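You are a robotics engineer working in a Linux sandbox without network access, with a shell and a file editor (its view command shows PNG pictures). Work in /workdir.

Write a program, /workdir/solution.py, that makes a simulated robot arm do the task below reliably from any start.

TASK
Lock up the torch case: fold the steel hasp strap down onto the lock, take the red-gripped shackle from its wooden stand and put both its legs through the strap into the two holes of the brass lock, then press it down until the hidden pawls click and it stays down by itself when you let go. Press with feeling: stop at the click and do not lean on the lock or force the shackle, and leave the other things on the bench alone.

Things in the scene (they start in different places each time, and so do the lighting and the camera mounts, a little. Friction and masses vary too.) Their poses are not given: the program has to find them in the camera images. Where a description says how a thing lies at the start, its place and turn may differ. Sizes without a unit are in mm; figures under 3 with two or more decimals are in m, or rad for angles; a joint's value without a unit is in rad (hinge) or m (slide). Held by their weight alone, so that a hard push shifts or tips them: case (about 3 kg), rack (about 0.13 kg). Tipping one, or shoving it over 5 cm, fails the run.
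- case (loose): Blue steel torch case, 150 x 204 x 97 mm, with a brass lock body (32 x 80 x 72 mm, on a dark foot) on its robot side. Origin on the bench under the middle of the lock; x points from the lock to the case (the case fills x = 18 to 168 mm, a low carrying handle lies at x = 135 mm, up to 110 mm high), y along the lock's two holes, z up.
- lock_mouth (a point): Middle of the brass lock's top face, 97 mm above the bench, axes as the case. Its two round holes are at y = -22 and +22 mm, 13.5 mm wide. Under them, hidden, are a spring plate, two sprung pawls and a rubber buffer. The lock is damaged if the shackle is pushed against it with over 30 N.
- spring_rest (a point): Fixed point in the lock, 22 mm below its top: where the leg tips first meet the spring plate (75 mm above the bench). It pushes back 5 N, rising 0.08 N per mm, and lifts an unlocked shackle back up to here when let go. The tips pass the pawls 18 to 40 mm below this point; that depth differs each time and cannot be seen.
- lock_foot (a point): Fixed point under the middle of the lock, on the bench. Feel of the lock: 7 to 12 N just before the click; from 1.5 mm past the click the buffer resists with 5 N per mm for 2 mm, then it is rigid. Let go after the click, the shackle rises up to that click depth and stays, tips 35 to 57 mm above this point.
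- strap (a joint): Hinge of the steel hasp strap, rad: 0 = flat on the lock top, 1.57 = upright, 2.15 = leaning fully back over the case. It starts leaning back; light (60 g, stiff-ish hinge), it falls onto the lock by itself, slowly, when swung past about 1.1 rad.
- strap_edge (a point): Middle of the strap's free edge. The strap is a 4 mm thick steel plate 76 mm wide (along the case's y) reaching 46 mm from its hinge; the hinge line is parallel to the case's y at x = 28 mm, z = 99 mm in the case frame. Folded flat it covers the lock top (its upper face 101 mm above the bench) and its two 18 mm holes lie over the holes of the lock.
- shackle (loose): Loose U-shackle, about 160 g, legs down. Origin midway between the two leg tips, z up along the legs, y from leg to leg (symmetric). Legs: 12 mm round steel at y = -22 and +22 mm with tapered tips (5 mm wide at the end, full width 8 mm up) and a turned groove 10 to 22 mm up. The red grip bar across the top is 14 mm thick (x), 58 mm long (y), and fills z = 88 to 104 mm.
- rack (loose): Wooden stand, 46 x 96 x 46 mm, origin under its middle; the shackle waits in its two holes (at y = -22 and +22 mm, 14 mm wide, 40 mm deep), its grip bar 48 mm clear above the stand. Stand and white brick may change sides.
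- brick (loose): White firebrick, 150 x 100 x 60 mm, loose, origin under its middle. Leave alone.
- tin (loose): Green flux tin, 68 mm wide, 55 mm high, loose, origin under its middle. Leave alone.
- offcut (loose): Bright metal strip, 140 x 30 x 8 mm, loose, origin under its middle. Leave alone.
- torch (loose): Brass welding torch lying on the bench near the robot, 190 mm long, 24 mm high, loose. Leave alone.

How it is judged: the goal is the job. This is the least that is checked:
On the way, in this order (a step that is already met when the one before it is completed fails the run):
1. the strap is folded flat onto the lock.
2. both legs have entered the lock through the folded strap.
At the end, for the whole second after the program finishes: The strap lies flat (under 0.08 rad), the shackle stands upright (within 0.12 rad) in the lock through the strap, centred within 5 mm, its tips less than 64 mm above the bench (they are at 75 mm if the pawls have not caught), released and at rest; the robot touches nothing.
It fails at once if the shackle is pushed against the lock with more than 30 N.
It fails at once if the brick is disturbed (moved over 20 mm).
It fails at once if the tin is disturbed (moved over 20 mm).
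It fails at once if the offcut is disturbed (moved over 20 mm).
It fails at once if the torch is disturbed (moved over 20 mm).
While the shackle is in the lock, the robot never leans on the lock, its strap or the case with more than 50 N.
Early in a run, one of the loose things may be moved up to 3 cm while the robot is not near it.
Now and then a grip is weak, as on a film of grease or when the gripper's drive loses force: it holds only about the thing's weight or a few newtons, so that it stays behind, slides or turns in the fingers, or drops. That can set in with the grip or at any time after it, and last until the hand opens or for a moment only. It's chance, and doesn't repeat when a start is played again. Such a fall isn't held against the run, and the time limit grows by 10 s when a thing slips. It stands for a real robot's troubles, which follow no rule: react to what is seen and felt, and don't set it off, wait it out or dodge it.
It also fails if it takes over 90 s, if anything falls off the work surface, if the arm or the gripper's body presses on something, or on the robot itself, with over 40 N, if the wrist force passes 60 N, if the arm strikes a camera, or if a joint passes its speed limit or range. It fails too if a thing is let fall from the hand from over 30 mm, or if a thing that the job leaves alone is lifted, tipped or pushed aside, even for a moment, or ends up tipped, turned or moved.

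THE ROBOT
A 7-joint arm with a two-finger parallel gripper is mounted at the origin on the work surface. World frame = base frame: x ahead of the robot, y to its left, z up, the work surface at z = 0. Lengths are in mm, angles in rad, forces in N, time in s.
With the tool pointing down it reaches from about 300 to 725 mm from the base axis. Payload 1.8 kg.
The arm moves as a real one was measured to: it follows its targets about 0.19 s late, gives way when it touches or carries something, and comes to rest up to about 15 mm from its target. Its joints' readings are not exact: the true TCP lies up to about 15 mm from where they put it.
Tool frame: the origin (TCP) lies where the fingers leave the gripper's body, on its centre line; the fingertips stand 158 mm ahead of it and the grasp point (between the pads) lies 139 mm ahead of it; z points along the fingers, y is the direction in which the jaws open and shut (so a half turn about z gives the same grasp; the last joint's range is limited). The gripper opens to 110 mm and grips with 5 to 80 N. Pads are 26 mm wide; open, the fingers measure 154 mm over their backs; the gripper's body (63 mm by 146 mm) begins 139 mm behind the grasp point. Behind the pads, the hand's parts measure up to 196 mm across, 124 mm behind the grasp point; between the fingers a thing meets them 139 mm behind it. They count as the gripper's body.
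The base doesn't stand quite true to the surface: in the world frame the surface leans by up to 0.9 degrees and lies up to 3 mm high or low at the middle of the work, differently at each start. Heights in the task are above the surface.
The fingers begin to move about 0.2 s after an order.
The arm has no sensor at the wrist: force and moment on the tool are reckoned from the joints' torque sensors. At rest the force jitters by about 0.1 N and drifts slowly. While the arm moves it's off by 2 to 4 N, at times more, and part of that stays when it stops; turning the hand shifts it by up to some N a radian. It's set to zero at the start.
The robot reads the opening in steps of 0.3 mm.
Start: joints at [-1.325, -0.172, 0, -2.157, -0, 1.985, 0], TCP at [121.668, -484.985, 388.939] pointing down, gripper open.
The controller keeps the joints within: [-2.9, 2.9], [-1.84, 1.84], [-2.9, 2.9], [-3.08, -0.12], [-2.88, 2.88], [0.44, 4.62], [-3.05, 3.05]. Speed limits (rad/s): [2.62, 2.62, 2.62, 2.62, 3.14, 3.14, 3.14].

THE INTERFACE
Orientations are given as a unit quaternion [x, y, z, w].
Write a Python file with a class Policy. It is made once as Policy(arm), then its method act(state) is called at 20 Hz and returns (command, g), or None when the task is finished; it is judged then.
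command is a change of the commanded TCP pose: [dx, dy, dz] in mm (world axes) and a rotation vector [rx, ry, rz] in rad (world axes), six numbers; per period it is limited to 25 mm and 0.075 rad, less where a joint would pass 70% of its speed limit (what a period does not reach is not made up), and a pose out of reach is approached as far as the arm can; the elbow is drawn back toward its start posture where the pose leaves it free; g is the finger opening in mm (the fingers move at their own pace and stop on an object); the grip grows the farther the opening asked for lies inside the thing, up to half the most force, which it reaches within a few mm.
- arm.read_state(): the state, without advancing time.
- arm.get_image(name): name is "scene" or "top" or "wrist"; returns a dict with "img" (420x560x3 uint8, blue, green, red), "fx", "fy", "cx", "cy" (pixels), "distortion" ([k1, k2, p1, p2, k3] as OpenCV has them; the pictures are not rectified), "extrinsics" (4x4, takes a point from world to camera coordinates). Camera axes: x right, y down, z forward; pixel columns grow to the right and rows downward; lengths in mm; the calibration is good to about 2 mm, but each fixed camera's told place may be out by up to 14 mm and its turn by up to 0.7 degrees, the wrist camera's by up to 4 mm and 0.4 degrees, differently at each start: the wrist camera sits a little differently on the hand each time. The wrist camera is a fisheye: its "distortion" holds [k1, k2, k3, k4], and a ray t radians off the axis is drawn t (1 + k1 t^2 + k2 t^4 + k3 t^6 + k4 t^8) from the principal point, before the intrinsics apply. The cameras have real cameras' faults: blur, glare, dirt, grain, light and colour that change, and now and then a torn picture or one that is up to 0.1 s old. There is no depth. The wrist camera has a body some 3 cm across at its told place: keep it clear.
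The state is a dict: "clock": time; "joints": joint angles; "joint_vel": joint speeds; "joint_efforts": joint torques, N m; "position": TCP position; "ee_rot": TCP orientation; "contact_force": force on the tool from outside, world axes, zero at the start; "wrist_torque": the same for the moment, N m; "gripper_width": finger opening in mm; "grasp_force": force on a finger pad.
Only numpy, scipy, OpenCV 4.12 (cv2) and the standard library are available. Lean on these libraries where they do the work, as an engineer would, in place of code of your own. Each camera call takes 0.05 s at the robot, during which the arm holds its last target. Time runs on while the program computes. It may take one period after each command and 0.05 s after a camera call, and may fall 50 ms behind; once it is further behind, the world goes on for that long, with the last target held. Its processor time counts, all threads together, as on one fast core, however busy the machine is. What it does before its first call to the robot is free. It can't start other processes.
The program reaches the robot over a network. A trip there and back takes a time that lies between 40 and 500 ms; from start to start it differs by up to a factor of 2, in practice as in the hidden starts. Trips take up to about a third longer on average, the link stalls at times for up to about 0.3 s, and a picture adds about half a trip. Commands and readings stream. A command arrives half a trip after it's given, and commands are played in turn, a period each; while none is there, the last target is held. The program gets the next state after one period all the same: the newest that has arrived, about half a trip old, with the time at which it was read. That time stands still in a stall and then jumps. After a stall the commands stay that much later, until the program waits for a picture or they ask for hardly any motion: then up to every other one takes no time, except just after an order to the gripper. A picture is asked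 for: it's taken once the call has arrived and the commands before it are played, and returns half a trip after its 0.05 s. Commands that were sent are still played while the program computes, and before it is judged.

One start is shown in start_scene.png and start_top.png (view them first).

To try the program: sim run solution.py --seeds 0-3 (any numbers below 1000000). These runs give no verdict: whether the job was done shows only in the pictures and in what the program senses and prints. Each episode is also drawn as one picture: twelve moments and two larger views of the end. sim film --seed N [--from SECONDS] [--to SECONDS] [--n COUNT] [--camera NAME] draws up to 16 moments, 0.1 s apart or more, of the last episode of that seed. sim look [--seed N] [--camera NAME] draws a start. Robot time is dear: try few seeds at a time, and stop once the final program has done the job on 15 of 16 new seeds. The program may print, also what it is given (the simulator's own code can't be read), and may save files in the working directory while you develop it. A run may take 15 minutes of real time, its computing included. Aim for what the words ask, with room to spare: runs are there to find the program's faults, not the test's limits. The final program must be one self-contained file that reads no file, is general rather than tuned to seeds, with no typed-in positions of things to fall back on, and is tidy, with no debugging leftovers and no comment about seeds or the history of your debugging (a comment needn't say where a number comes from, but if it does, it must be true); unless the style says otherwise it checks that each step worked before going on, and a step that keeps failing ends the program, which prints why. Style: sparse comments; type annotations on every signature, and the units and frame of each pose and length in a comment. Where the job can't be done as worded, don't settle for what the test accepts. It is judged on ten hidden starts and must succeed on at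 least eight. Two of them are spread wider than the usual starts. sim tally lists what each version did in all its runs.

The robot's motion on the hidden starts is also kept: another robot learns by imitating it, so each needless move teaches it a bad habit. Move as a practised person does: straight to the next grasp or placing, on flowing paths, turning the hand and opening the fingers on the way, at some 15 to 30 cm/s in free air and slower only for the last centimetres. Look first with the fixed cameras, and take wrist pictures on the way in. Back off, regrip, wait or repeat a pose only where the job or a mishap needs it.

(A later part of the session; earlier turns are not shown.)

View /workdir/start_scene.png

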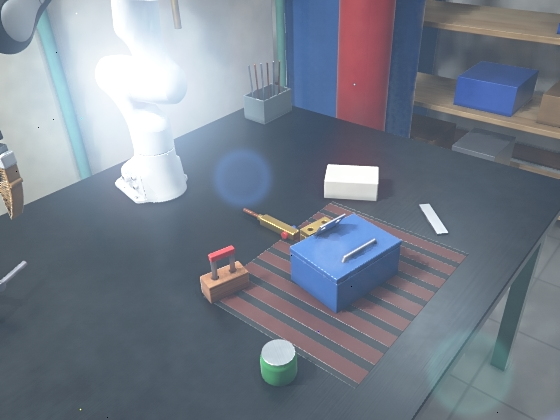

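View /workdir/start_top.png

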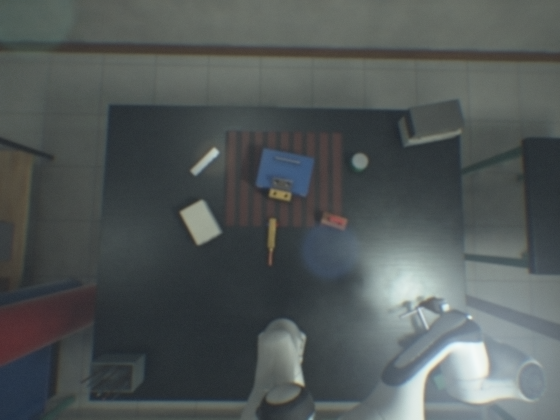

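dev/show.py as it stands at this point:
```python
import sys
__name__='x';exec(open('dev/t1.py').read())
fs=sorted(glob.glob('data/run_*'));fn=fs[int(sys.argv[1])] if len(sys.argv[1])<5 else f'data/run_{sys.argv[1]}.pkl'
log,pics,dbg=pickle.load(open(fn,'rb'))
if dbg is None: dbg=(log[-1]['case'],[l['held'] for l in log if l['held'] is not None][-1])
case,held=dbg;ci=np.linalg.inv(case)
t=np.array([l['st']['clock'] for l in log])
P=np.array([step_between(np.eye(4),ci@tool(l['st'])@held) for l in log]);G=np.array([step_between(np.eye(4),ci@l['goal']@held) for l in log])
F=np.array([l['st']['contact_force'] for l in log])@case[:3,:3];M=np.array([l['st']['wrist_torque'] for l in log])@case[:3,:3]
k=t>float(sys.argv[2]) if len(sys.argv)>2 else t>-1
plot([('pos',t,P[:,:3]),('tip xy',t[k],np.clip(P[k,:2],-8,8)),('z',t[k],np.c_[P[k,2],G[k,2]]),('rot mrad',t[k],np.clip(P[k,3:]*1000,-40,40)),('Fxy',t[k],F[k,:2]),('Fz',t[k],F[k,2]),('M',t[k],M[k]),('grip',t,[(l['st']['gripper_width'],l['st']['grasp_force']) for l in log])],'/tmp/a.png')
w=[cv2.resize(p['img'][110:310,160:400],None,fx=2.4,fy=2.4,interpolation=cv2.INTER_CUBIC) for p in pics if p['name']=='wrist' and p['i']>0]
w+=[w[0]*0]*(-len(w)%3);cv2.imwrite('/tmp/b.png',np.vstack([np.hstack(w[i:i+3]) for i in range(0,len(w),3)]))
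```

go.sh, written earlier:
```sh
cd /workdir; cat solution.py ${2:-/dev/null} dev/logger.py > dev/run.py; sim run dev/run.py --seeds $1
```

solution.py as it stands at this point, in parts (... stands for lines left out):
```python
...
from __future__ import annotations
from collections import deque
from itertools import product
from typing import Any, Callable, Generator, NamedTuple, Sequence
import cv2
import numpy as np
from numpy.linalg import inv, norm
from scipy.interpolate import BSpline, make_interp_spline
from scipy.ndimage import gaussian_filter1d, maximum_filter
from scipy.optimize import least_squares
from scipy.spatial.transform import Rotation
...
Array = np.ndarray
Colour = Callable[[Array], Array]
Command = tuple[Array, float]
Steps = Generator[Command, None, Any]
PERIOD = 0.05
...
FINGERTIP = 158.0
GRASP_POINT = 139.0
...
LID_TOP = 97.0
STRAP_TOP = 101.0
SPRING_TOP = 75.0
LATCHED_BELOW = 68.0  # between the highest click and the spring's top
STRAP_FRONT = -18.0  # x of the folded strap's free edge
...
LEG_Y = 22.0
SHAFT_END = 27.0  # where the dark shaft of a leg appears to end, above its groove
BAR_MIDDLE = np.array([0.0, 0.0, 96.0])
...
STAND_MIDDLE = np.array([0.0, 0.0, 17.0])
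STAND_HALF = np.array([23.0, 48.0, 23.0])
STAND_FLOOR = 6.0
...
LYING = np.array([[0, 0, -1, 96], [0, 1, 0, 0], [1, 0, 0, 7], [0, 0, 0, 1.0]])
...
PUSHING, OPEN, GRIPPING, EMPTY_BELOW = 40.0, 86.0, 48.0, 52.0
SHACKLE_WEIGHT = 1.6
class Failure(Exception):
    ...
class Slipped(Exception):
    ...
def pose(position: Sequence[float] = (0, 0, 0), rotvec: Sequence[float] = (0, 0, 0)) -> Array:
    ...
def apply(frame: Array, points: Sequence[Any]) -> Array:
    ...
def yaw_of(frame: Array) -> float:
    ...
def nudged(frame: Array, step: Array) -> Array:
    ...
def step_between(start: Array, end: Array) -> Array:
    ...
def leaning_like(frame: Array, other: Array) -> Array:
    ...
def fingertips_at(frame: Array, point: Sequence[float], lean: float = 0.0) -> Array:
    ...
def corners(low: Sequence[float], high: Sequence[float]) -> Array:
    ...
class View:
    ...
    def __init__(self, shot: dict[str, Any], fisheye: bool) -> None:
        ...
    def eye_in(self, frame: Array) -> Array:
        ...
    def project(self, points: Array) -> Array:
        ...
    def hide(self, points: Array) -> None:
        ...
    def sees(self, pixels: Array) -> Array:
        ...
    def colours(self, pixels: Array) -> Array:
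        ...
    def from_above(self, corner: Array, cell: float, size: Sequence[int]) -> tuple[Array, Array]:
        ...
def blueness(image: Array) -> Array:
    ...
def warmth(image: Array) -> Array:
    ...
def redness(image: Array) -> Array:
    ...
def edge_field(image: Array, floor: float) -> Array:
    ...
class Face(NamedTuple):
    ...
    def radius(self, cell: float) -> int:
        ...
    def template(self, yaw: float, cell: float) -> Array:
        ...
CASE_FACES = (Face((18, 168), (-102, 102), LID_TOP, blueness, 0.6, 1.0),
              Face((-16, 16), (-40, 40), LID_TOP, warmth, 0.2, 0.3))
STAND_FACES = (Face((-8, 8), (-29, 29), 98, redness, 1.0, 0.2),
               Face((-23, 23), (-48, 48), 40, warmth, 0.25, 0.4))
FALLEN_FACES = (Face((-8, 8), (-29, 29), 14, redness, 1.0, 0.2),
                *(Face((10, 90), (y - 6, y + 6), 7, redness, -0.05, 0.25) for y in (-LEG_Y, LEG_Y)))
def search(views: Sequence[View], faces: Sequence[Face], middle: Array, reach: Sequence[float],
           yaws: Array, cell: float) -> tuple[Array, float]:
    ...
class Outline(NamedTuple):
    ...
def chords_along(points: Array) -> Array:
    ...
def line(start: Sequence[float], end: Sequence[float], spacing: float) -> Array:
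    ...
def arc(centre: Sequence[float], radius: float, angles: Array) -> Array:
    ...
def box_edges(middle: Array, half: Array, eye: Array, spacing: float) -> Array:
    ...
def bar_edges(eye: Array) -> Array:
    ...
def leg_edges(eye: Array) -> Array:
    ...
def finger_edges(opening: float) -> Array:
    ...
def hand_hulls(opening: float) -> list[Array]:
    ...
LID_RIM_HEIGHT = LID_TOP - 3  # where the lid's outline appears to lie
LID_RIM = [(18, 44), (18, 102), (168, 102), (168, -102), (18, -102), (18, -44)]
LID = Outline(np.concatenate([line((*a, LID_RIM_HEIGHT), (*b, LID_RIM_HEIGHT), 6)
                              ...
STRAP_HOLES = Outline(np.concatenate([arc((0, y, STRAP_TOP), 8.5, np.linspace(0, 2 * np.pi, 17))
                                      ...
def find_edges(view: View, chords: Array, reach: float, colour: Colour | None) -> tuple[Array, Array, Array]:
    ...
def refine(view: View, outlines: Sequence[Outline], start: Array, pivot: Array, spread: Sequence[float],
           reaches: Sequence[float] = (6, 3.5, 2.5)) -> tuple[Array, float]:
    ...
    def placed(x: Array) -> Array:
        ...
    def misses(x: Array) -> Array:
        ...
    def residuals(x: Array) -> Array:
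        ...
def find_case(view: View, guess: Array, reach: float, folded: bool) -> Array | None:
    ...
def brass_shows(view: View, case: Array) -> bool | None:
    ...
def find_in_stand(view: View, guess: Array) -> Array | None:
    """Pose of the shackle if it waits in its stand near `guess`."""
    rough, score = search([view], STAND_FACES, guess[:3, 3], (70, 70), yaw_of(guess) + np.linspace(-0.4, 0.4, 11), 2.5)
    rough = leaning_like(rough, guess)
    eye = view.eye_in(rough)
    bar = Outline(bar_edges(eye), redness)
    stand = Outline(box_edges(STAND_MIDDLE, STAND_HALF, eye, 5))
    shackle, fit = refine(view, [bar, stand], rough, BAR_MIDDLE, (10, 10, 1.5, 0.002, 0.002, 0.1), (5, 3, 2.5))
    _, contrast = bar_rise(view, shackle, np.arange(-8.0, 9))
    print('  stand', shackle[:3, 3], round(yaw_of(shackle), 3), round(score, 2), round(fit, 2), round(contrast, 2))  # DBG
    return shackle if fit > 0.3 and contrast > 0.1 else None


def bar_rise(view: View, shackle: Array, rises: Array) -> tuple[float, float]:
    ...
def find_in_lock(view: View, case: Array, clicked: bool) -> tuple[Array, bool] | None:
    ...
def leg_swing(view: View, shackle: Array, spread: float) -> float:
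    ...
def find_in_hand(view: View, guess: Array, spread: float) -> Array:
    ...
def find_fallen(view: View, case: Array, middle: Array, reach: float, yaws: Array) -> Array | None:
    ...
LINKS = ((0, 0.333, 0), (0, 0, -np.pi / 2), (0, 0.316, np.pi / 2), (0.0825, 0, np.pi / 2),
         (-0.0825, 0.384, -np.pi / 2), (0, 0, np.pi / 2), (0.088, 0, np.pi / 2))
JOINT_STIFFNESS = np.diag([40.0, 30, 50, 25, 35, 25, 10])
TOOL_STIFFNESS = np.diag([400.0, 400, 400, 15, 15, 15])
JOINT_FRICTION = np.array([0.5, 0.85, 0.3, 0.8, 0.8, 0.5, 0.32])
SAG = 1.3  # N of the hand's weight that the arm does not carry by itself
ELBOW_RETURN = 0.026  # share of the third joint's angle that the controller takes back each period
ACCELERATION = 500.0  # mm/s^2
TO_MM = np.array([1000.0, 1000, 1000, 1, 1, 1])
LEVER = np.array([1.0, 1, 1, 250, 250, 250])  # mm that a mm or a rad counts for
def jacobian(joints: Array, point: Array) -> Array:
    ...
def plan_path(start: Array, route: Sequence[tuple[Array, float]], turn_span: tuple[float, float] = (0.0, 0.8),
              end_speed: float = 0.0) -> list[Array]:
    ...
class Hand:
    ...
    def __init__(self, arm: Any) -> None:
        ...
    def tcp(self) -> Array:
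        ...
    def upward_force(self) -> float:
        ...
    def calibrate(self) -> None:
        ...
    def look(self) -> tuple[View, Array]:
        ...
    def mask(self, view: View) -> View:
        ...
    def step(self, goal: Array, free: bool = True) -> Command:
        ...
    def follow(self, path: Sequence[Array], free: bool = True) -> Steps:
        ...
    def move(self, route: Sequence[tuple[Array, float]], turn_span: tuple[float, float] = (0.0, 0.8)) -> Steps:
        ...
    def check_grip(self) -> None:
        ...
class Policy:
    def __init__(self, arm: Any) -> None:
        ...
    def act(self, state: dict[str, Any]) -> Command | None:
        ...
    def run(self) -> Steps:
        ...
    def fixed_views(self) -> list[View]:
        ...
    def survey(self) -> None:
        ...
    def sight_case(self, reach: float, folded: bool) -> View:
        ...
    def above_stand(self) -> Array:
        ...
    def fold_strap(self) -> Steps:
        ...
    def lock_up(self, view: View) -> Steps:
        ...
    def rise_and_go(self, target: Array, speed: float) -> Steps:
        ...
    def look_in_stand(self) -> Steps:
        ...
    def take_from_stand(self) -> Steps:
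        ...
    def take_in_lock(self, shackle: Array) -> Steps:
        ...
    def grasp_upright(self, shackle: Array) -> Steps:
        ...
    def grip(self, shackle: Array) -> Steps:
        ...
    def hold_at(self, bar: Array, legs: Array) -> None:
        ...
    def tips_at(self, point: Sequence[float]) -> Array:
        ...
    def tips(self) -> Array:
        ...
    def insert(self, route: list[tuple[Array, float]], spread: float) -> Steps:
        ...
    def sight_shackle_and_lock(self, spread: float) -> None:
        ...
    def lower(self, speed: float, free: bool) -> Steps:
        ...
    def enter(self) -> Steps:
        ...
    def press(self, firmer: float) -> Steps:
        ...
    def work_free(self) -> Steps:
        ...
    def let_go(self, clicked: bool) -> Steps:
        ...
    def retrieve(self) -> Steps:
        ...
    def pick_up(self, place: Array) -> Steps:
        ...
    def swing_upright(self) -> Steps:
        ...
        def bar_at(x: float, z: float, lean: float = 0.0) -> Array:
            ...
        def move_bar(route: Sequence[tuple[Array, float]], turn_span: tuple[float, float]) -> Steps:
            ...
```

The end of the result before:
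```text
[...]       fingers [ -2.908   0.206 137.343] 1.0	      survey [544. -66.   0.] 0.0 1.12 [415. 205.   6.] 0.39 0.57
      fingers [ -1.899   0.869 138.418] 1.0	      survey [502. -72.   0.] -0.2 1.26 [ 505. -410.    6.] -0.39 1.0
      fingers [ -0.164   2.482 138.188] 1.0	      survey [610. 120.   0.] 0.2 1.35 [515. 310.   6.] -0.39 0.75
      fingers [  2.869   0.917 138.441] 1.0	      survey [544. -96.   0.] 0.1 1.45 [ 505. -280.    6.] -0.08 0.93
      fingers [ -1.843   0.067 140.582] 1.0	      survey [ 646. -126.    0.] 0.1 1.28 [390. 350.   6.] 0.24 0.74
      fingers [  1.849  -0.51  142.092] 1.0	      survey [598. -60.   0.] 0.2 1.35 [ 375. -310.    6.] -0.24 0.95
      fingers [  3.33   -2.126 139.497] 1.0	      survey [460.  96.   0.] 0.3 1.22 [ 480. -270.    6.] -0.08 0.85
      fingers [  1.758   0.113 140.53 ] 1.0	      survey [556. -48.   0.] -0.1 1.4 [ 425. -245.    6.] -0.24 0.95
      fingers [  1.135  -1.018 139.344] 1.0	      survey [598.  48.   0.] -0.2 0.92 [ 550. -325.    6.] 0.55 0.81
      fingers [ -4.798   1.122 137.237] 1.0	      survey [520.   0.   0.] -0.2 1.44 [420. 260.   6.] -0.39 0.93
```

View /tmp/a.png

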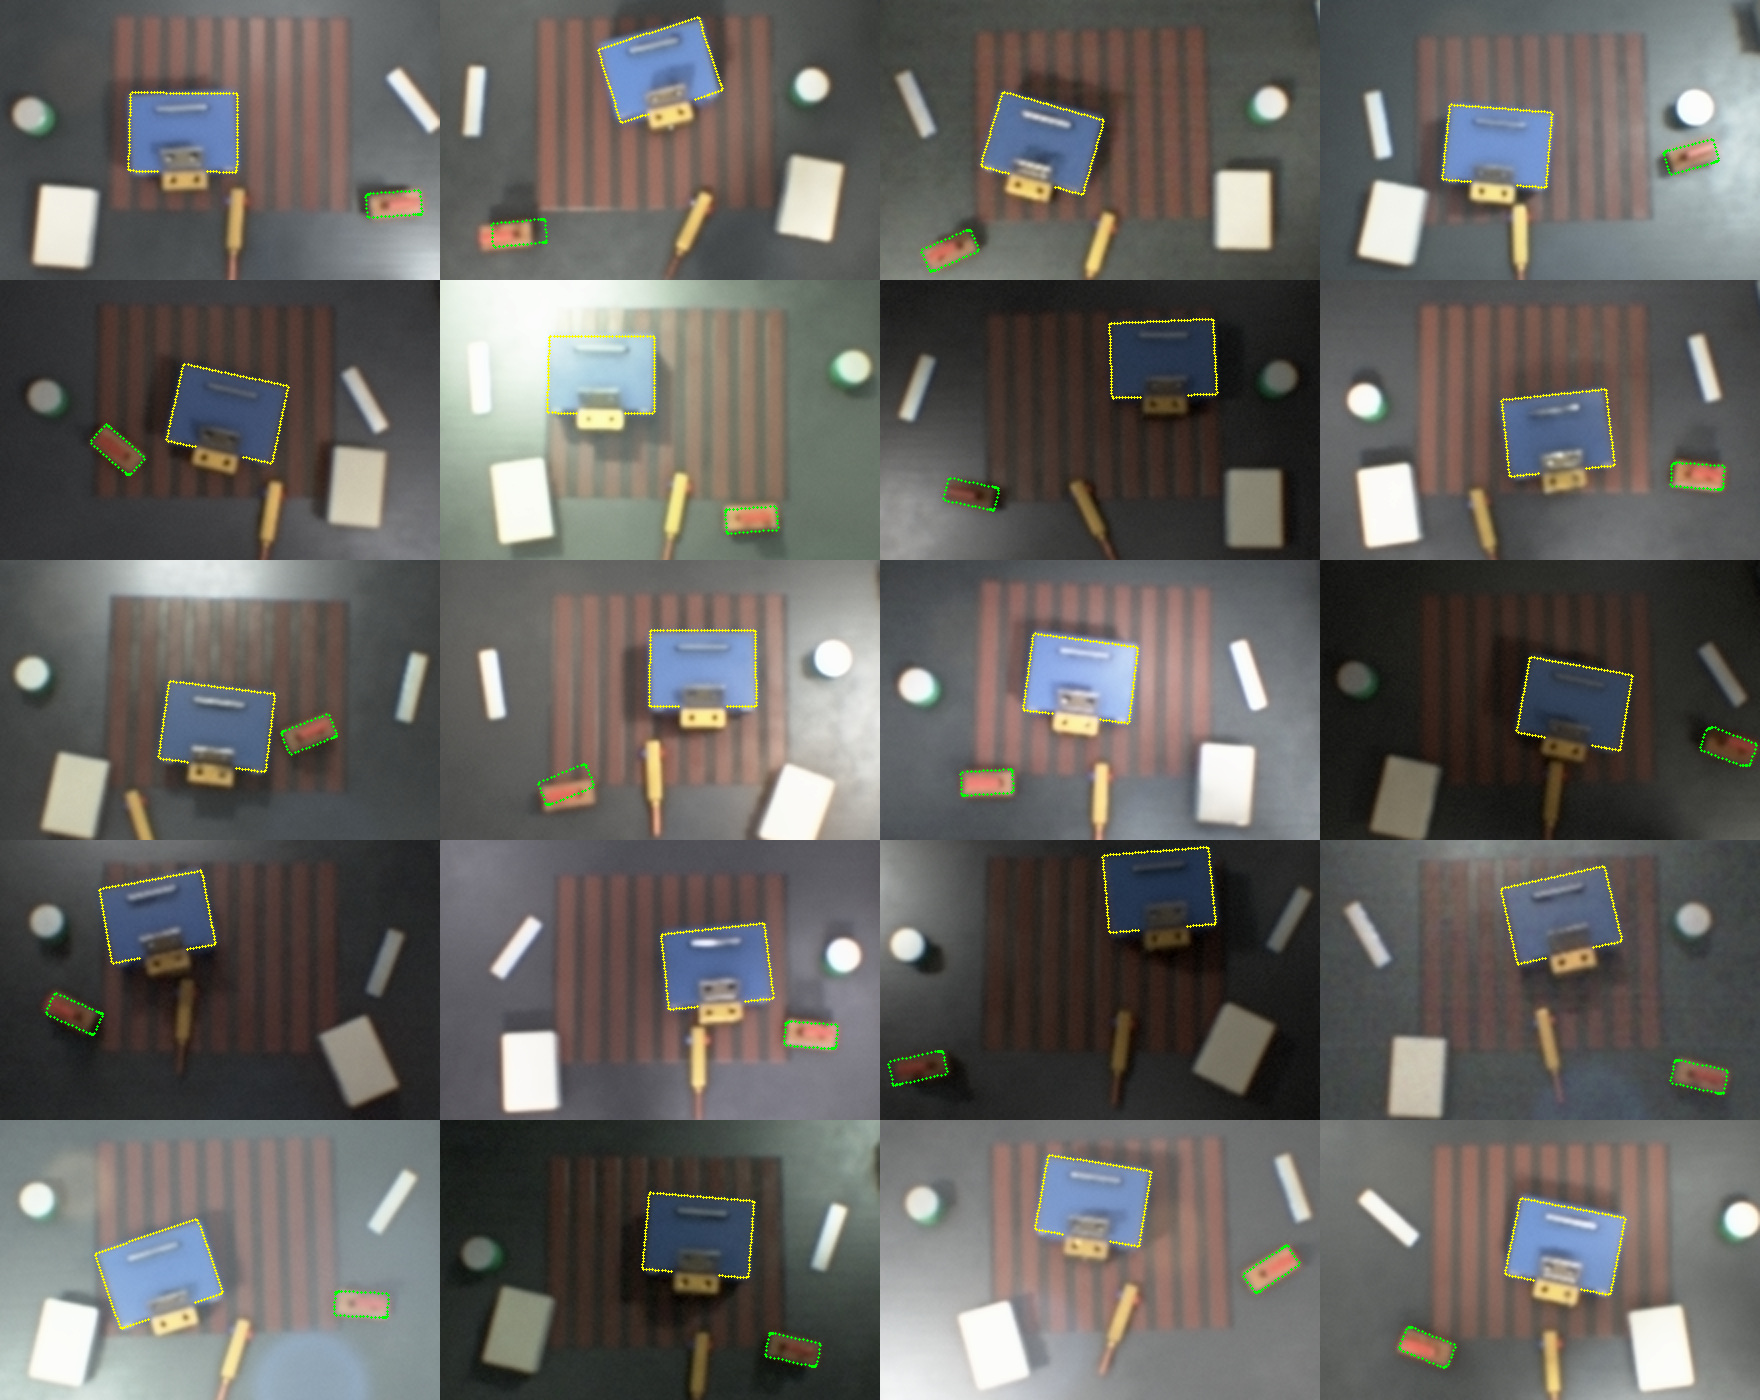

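```bash
cd /workdir; sed -i 's/(70, 70), yaw_of(guess) + np.linspace(-0.4, 0.4, 11), 2.5)/(84, 84), yaw_of(guess) + np.linspace(-0.6, 0.6, 15), 3)/' solution.py
cat > dev/h2.py <<'E'


_fa=fingertips_at;_n=[0]
def fingertips_at(frame,point,lean=0.0):
    if point[2] in (123,124):
        _n[0]+=1
        if _n[0]<=3: point=(point[0],point[1],175)
    return _fa(frame,point,lean)
_ss=Policy.sight_shackle_and_lock;_m=[0]
def _s(self,spread):
    _ss(self,spread);_m[0]+=1
    if _m[0]==1: self.case=self.case@pose((7,2,0))
Policy.sight_shackle_and_lock=_s
E
(cat dev/drop.py; echo "DROP=lambda t: t[2]>120 and abs(t[1])<230") > dev/h1.py; (cat dev/drop.py; echo "DROP=lambda t: t[2]<132 and np.hypot(*t[:2])<10") > dev/h3.py
F='fingers\|picture\|  case'; bash dev/go.sh 15 dev/h2.py | grep -v "$F"; bash dev/go.sh 16-17 dev/h1.py | grep -v "$F"; bash dev/go.sh 18 dev/h3.py | grep -v "$F"; ls -t pics | head -4
```

```text
seed 15: ran (26.41 s, 0.44 s of it while the program computed)
  peaks (forces smoothed over 0.04 s; joint_speed as a share of its limit): {'wrist_N': 10.14, 'joint_speed': 0.26}
  printed:
      survey [520.  36.   0.] -0.3 1.33 [400. 190.   6.] -0.55 0.95
      brass 0.84 1.0 [247.981 255.    255.   ] [115. 104. 105.] 0.10026506 0.40933174
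      stand [410.391 184.862   9.444] -0.553 1.23 0.66 0.71
      grasp [  0.27    0.075 143.106] 55.216 39.97677304630997
      in hand -13.0 0.71 [ 1.024  0.746 -4.22   0.    -0.     0.001] 0.69
      swing 0.009 49.0 0.012
      miss [ 1.779  0.344 92.073] 16.075
    The tips missed the holes.
      in hand -4.0 0.79 [-0.092  0.213 -0.343  0.     0.     0.001] 0.74
      swing 0.015 47.1 0.02
      entered [-0.727 -0.055 87.979] 20.225
      pressed [-1.785  0.527 43.854] 10.7 23.1667
      in lock 0.75 [ 0.01  -0.34  51.813] 0.58 lean 0.095 0.73
    The case is locked.
    log 1799220056931271357
1 run
seed 16: ran (21.45 s, 0.99 s of it while the program computed)
  peaks (forces smoothed over 0.04 s; joint_speed as a share of its limit): {'wrist_N': 16.92, 'joint_speed': 0.37}
  printed:
      survey [574. -48.   0.] -0.1 1.41 [ 505. -175.    6.] 0.87 0.92
      brass 1.4 1.0 [192.344 182.789 178.344] [123. 118. 116.] 0.0 0.0
      stand [ 512.348 -179.067   13.86 ] 0.829 0.77 0.55 0.31
      grasp [  0.277  -0.759 143.014] 55.216 39.962541460990906
    The grip on the shackle did not hold.
      fallen 0 [531.015 -13.516   7.756] -1.37 0.67
      fallen 97.0 [506.515 -45.016 104.756] -1.53 0.56
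      fallen fit [533.448 -11.538   8.264] -1.39 0.45
      fallen 0 [536.948 -11.538   7.756] -1.39 0.6
      fallen 97.0 [501.948 -29.038 104.756] -1.59 0.59
      fallen fit [543.937 -15.284   7.586] -1.49 0.43
      touch 23.243824255772296
    log 1799220135888945695
seed 17: ran (63.51 s, 1.62 s of it while the program computed)
  peaks (forces smoothed over 0.04 s; joint_speed as a share of its limit): {'wrist_N': 10.13, 'joint_speed': 0.38}
  printed:
      survey [592. -18.   0.] -0.1 1.22 [370. 310.   6.] 0.24 0.74
      brass 0.87 1.0 [66.908 76.344 84.562] [59. 66. 76.] 0.3444809 0.0
      stand [396.268 299.502  13.072] 0.147 1.24 0.75 0.88
      grasp [ -0.005   0.226 142.936] 55.216 39.969545470084995
    The grip on the shackle did not hold.
      fallen 0 [634.873 118.197   6.665] -2.82 1.15
      fallen 97.0 [617.373 111.197 103.665] -2.82 0.89
      fallen fit [635.197 116.313   7.833] -2.84 0.51
      fallen 0 [628.197 119.813   6.665] -2.84 1.2
      fallen 97.0 [610.697 116.313 103.665] -2.94 0.87
      fallen fit [630.294 118.743   8.317] -2.86 0.58
      touch 13.540286861937204
      grasp [  2.258  -0.844 146.276] 53.312 39.99714354221638
    The grip on the shackle did not hold.
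      fallen 0 [477.694 -82.139   7.746] 0.24 1.19
      fallen 97.0 [495.194 -82.139 104.746] 0.24 0.92
      fallen fit [477.48  -82.624   8.398] 0.24 0.55
      fallen 0 [477.48  -79.124   7.746] 0.24 1.22
      fallen 97.0 [498.48  -86.124 104.746] 0.24 0.85
      fallen fit [477.829 -80.376   8.761] 0.24 0.54
      touch -5.848697323194472
      grasp [ -1.911  -0.838 152.966] 55.216 39.92444702634586
      swung [-21.714   0.086 167.353] -5.5 0.004153126215598237 [-5.475 -0.632 -1.301]
      in hand -1.0 0.88 [ 1.325  0.622  2.808  0.    -0.    -0.001] 0.65
      swing -0.032 21.8 -0.048
      entered [-1.167 -0.256 87.907] 57.725
      pressed [ 0.134  0.454 50.285] 10.8 60.3917
      in lock 0.87 [ 0.077 -0.95  50.495] 0.96 lean 0.099 0.87
    The case is locked.
    log 1799220136110211999
2 run
seed 18: ran (25.82 s, 0.44 s of it while the program computed)
  peaks (forces smoothed over 0.04 s; joint_speed as a share of its limit): {'wrist_N': 11.62, 'joint_speed': 0.27}
  printed:
      survey [592. -60.   0.] -0.2 1.27 [575. 190.   6.] -0.39 0.87
      brass 0.78 1.0 [98.875 98.34  95.651] [67. 65. 64.] 0.0 0.040072888
      stand [580.385 182.719  14.342] -0.421 1.11 0.67 0.78
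      grasp [ -1.178  -0.763 143.298] 55.216 39.99572104658
      in hand 5.0 0.45 [-1.123  0.437 -1.27   0.     0.    -0.002] 0.92
      swing -0.039 7.2 -0.054
    The grip on the shackle did not hold.
      in lock 0.47 [ 0.094  2.43  70.557] 0.87 lean 0.019 0.81
    The shackle has not latched.
      grasp [  1.417   0.733 144.614] 55.216 39.99854139110539
    The legs have caught on the rim.
      free 1.05 [-3.285  2.146 72.203] 4.481340310535959
      pressed [-0.198  2.163 46.134] 7.6 22.6667
      in lock 0.52 [-0.042  1.123 46.453] 0.9 lean 0.114 0.62
    The case is locked.
    log 1799220324019886893
1 run
film_47_18.png
film_46_17.png
film_46_16.png
film_44_15.png
```

```bash
cd /workdir; python3 dev/show.py 1799220056931271357; cp /tmp/b.png /tmp/b1.png; python3 dev/show.py 1799220136110211999; cp /tmp/b.png /tmp/b2.png; python3 - <<'E'
__name__='x';exec(open('dev/t1.py').read())
log,pics,_=pickle.load(open('data/run_1799220135888945695.pkl','rb'))
cv2.imwrite('/tmp/c.png',np.hstack([cv2.resize(p['img'][90:290,160:400],None,fx=3.5,fy=3.5,interpolation=cv2.INTER_CUBIC) for p in pics[-2:]]))
log,pics,_=pickle.load(open('data/run_1799220136110211999.pkl','rb'))
w=[p for p in pics if p['name']=='wrist']
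for l in log[w[4]['i']+20:w[5]['i']:3]: print(round(l['st']['clock'],2),apply(tool(l['st']),(0,0,158)),apply(l['goal'],(0,0,158)),l['st']['contact_force'],round(l['st']['gripper_width'],1),round(l['st']['grasp_force']))
E
```

View /tmp/b1.png

View /tmp/b2.png

View /tmp/c.png

```text
21.38 [631.21  115.616 104.715] [630.755 118.515  63.785] [ 3.449 -1.159  1.977] 75.9 0
21.52 [630.337 115.988  86.428] [630.503 118.639  52.543] [ 2.734 -1.458  1.576] 75.9 0
21.67 [629.585 116.932  72.12 ] [630.368 118.706  44.113] [ 2.299 -1.382  1.393] 75.9 0
21.82 [629.118 116.994  59.038] [630.311 118.735  38.189] [ 2.63  -1.092  1.49 ] 75.9 0
21.98 [628.989 116.667  49.396] [630.295 118.743  34.274] [ 2.732 -1.458  1.013] 75.9 0
22.12 [628.852 117.756  42.34 ] [630.302 118.739  31.517] [ 1.576 -1.41   1.622] 75.9 0
22.27 [628.775 119.607  37.564] [630.313 118.733  28.817] [ 1.988 -0.569  1.702] 75.9 0
22.43 [629.028 120.375  34.523] [630.324 118.728  26.117] [ 1.487 -0.817  1.862] 75.9 0
22.57 [629.399 120.363  32.356] [630.335 118.722  23.417] [ 1.563 -0.602  2.444] 75.9 0
22.73 [629.688 120.289  29.851] [630.347 118.716  20.717] [ 1.634 -0.406  2.336] 75.9 0
22.87 [629.827 120.196  27.344] [630.358 118.71   18.017] [ 1.541 -0.25   2.612] 75.9 0
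23.02 [630.421 120.281  25.248] [630.369 118.704  15.317] [1.405 0.113 3.95 ] 75.9 1
23.18 [630.969 120.753  24.437] [630.38  118.699  12.617] [ 1.08  -0.321  4.247] 75.9 1
23.32 [631.554 121.14   23.346] [630.392 118.693   9.917] [1.298 0.655 5.08 ] 75.9 1
23.46 [632.072 121.622  22.243] [630.403 118.687   7.217] [1.155 0.9   5.759] 75.9 2
23.62 [632.518 122.406  20.224] [630.294 118.743  22.857] [2.444 1.61  4.585] 75.9 2
23.77 [632.372 122.708  15.91 ] [630.294 118.743  22.857] [3.471 1.396 3.519] 75.9 2
23.93 [632.83  122.935  16.454] [630.294 118.743  22.857] [1.789 0.331 0.446] 75.9 1
24.07 [633.212 123.006  17.252] [630.294 118.743  22.857] [1.763 0.271 0.4  ] 75.9 1
24.23 [632.802 122.732  17.238] [630.294 118.743  22.857] [ 1.943 -0.956  1.541] 71.3 0
24.37 [631.759 119.065  17.195] [630.294 118.743  25.334] [ 2.367 -0.575  0.158] 53.3 40
24.52 [630.4   115.823  18.505] [630.294 118.743  38.32 ] [ 2.571 -0.764 -1.037] 53.3 40
24.68 [629.82  115.072  21.606] [630.294 118.743  62.069] [ 3.279 -1.175 -1.773] 53.3 40
24.82 [630.373 115.025  29.209] [630.294 118.743  88.923] [ 3.681 -0.9   -2.59 ] 53.3 40
24.97 [631.794 115.667  44.121] [630.294 118.743 115.778] [ 3.269 -0.809 -2.828] 53.3 40
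25.12 [633.211 117.036  69.379] [630.294 118.743 142.633] [ 2.624 -0.27  -2.668] 53.3 40
25.27 [633.75  118.557 100.768] [630.294 118.743 158.675] [ 3.815 -0.057 -0.957] 53.3 40
25.43 [632.846 119.649 129.747] [630.294 118.743 167.016] [ 3.797 -0.609 -2.552] 53.3 40
25.57 [631.7   120.484 155.361] [630.294 118.743 174.001] [ 2.705 -0.31  -0.854] 53.3 40
25.73 [630.767 120.527 170.571] [630.294 118.743 180.497] [ 0.907 -1.14  -1.935] 53.3 40
25.88 [629.984 119.957 176.768] [630.294 118.743 186.917] [ 1.301 -0.928 -3.241] 53.3 40
26.02 [629.828 119.752 180.725] [630.294 118.743 193.623] [ 1.969 -1.074 -3.017] 53.3 40
26.18 [630.006 119.656 186.013] [630.294 118.743 201.189] [ 1.882 -0.671 -2.254] 53.3 40
26.32 [630.11  119.63  192.686] [630.294 118.743 209.993] [ 2.435  0.135 -4.098] 53.3 40
26.47 [630.055 119.64  199.585] [630.294 118.743 219.188] [ 2.316  0.977 -3.608] 53.3 40
26.62 [629.919 119.645 208.063] [629.76  118.027 221.663] [ 2.436  0.133 -2.15 ] 53.3 40
26.77 [629.867 119.578 217.007] [624.441 110.893 221.643] [ 2.535 -0.254 -1.818] 53.3 40
26.92 [630.303 119.516 224.574] [613.916  96.746 221.602] [ 2.802  0.576 -1.341] 53.3 40
27.03 [630.769 118.477 227.229] [603.895  83.237 221.563] [ 2.836  0.667 -1.058] 53.3 40
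27.23 [623.969 107.734 226.278] [594.841  71.    221.528] [ 2.224  1.178 -1.175] 53.3 40
27.38 [615.609  94.706 225.815] [587.034  60.427 221.497] [ 2.702  1.378 -1.418] 53.3 40
27.52 [606.825  82.552 226.345] [579.852  50.69  221.469] [ 2.05   1.404 -0.598] 53.3 40
27.68 [596.806  69.827 227.091] [572.991  41.379 221.442] [ 1.798  1.309 -1.189] 53.3 40
27.82 [588.142  59.5   227.336] [566.248  32.228 221.416] [1.399 1.601 0.044] 53.3 40
27.97 [580.772  50.83  227.16 ] [559.454  23.012 221.39 ] [ 1.597  1.117 -0.964] 53.3 40
28.12 [573.574  41.758 226.862] [552.423  13.486 221.362] [ 0.31   2.036 -0.013] 53.3 40
28.27 [566.683  32.443 226.679] [544.898   3.305 221.333] [ 0.568  0.197 -1.434] 53.3 40
28.43 [559.459  21.997 226.623] [536.401  -8.166 221.3  ] [ 0.085  1.427 -1.789] 53.3 40
28.57 [552.781  12.395 226.625] [526.566 -21.414 221.262] [-0.083  2.568 -1.581] 53.3 40
28.73 [544.781   1.322 226.62 ] [515.985 -35.632 221.221] [ 0.446  1.937 -0.514] 53.3 40
28.87 [536.744  -9.838 226.591] [508.331 -45.898 221.191] [ 0.265  0.686 -1.626] 53.3 40
29.02 [527.107 -23.44  226.638] [506.857 -47.875 221.185] [ 0.674  0.575 -0.648] 53.3 40
29.18 [516.148 -38.548 226.813] [506.857 -47.875 221.185] [ 0.469 -0.483 -0.932] 53.3 40
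```

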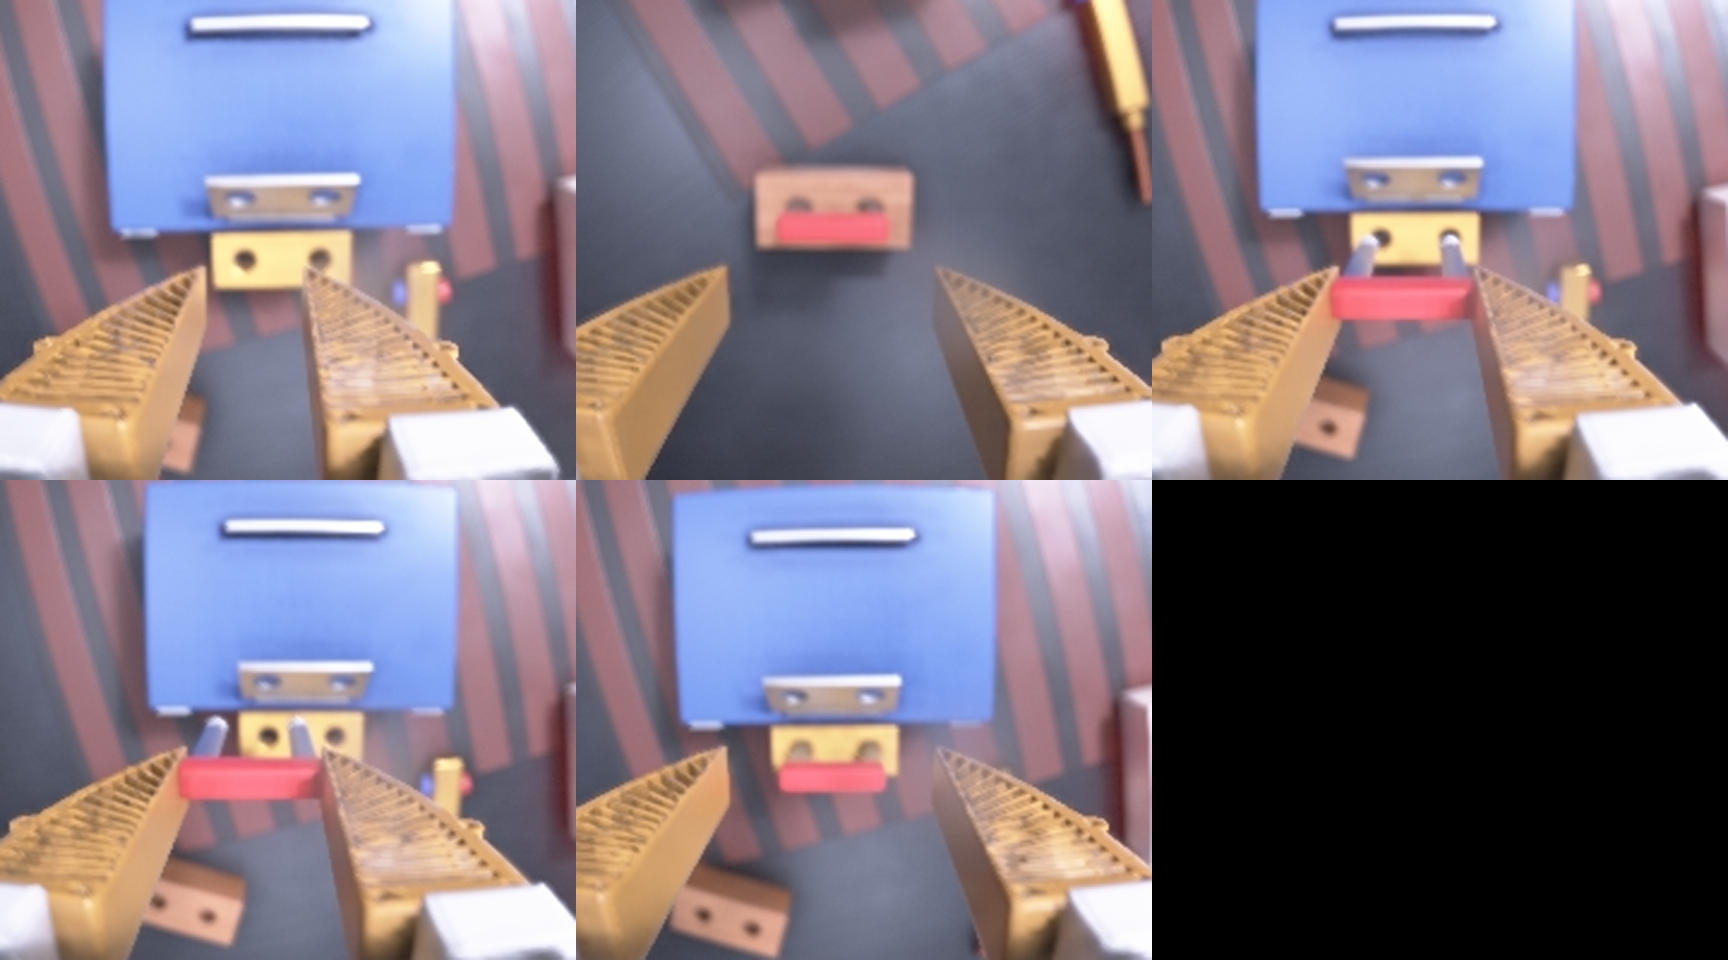

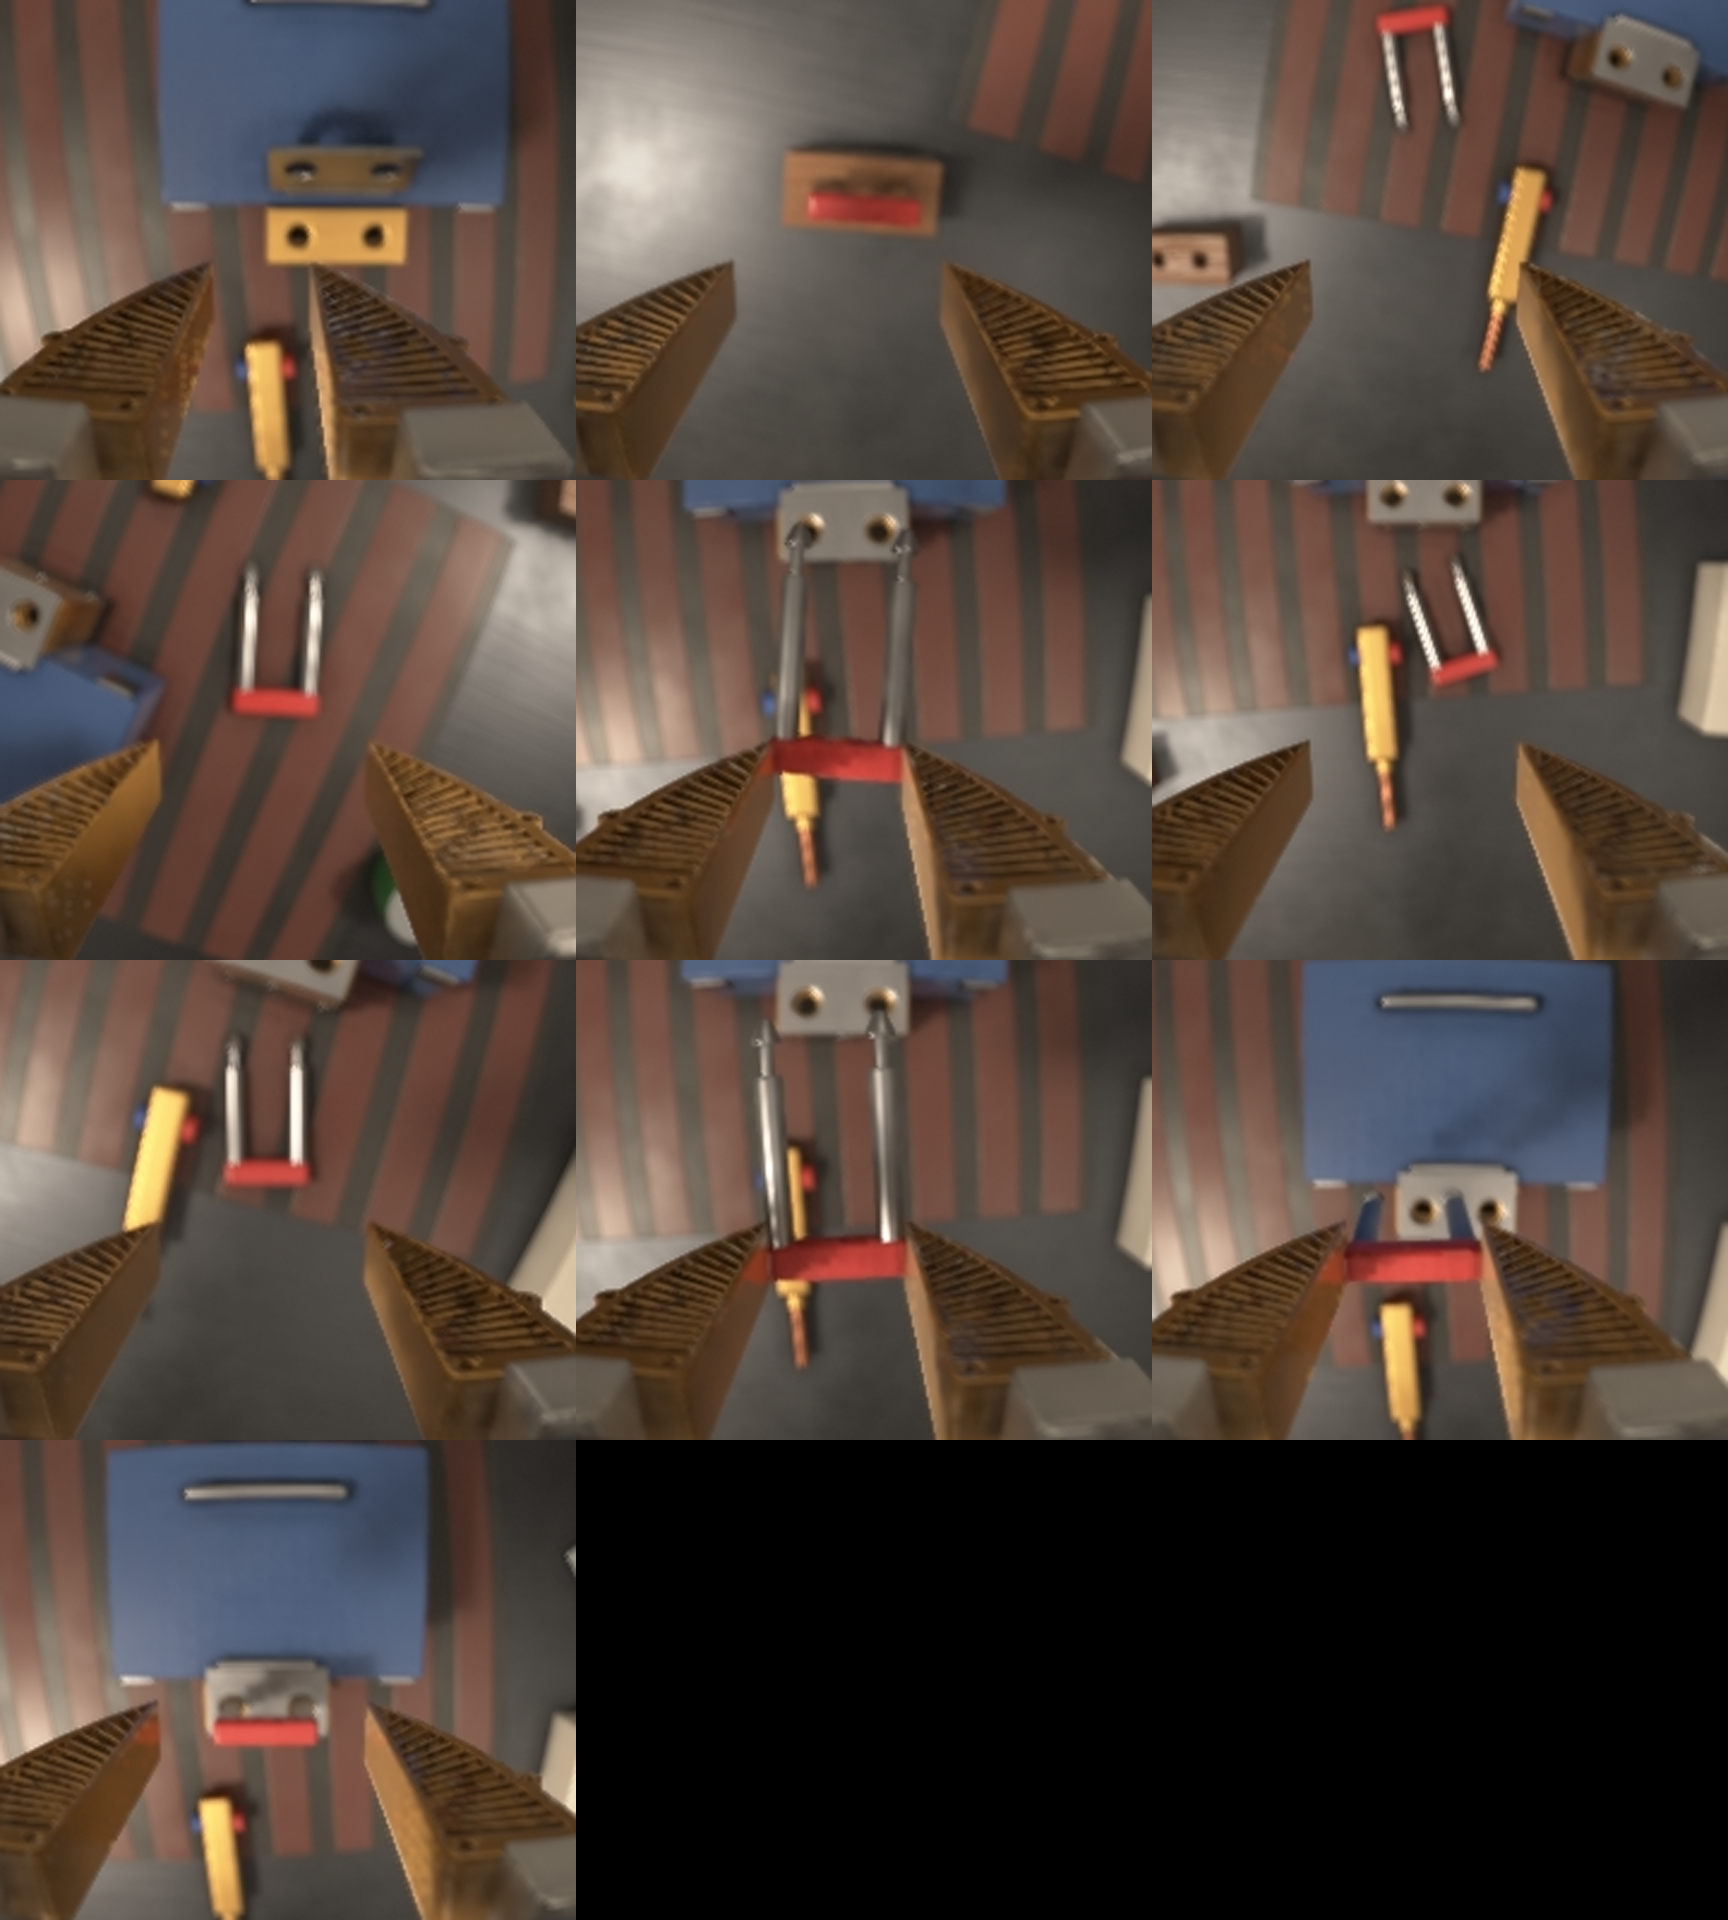

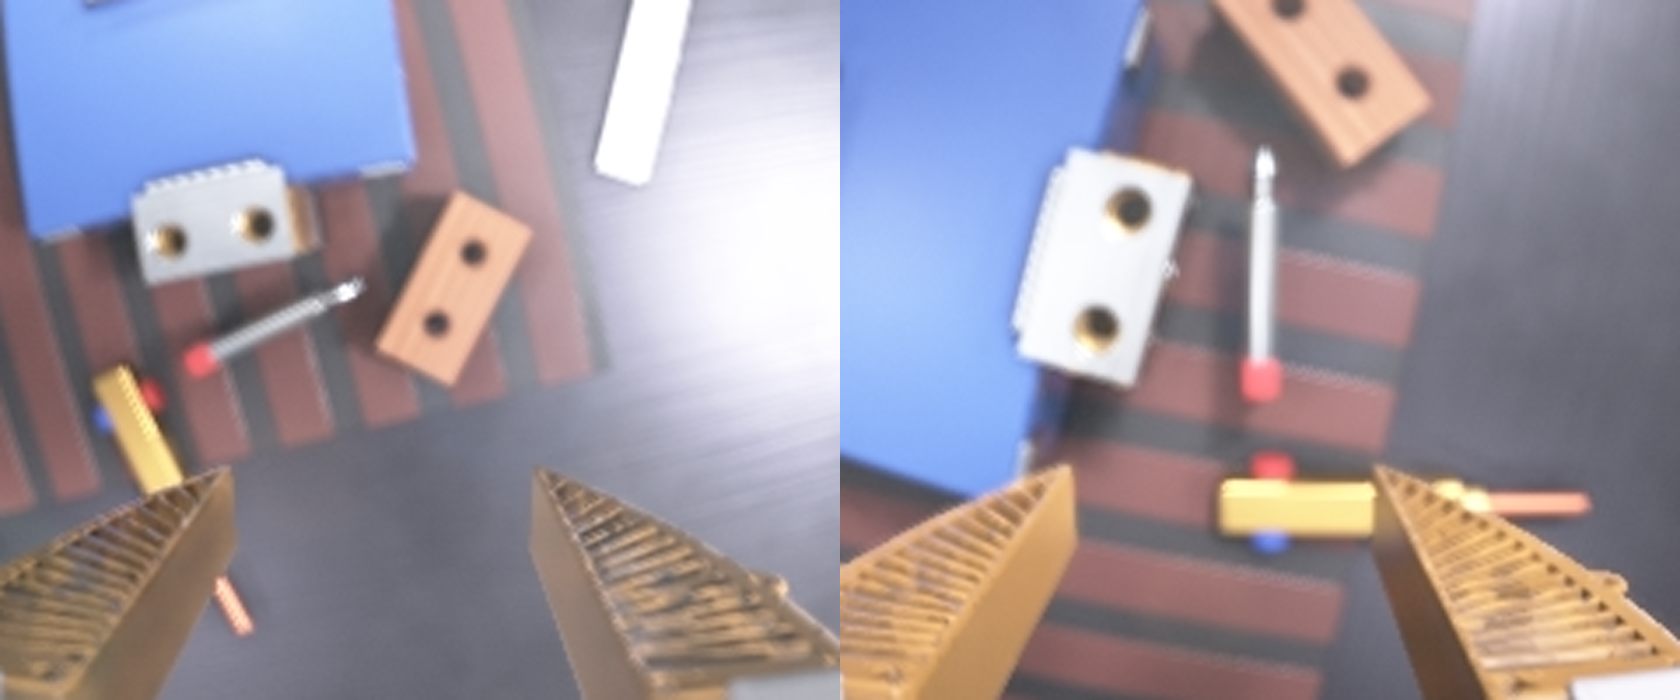

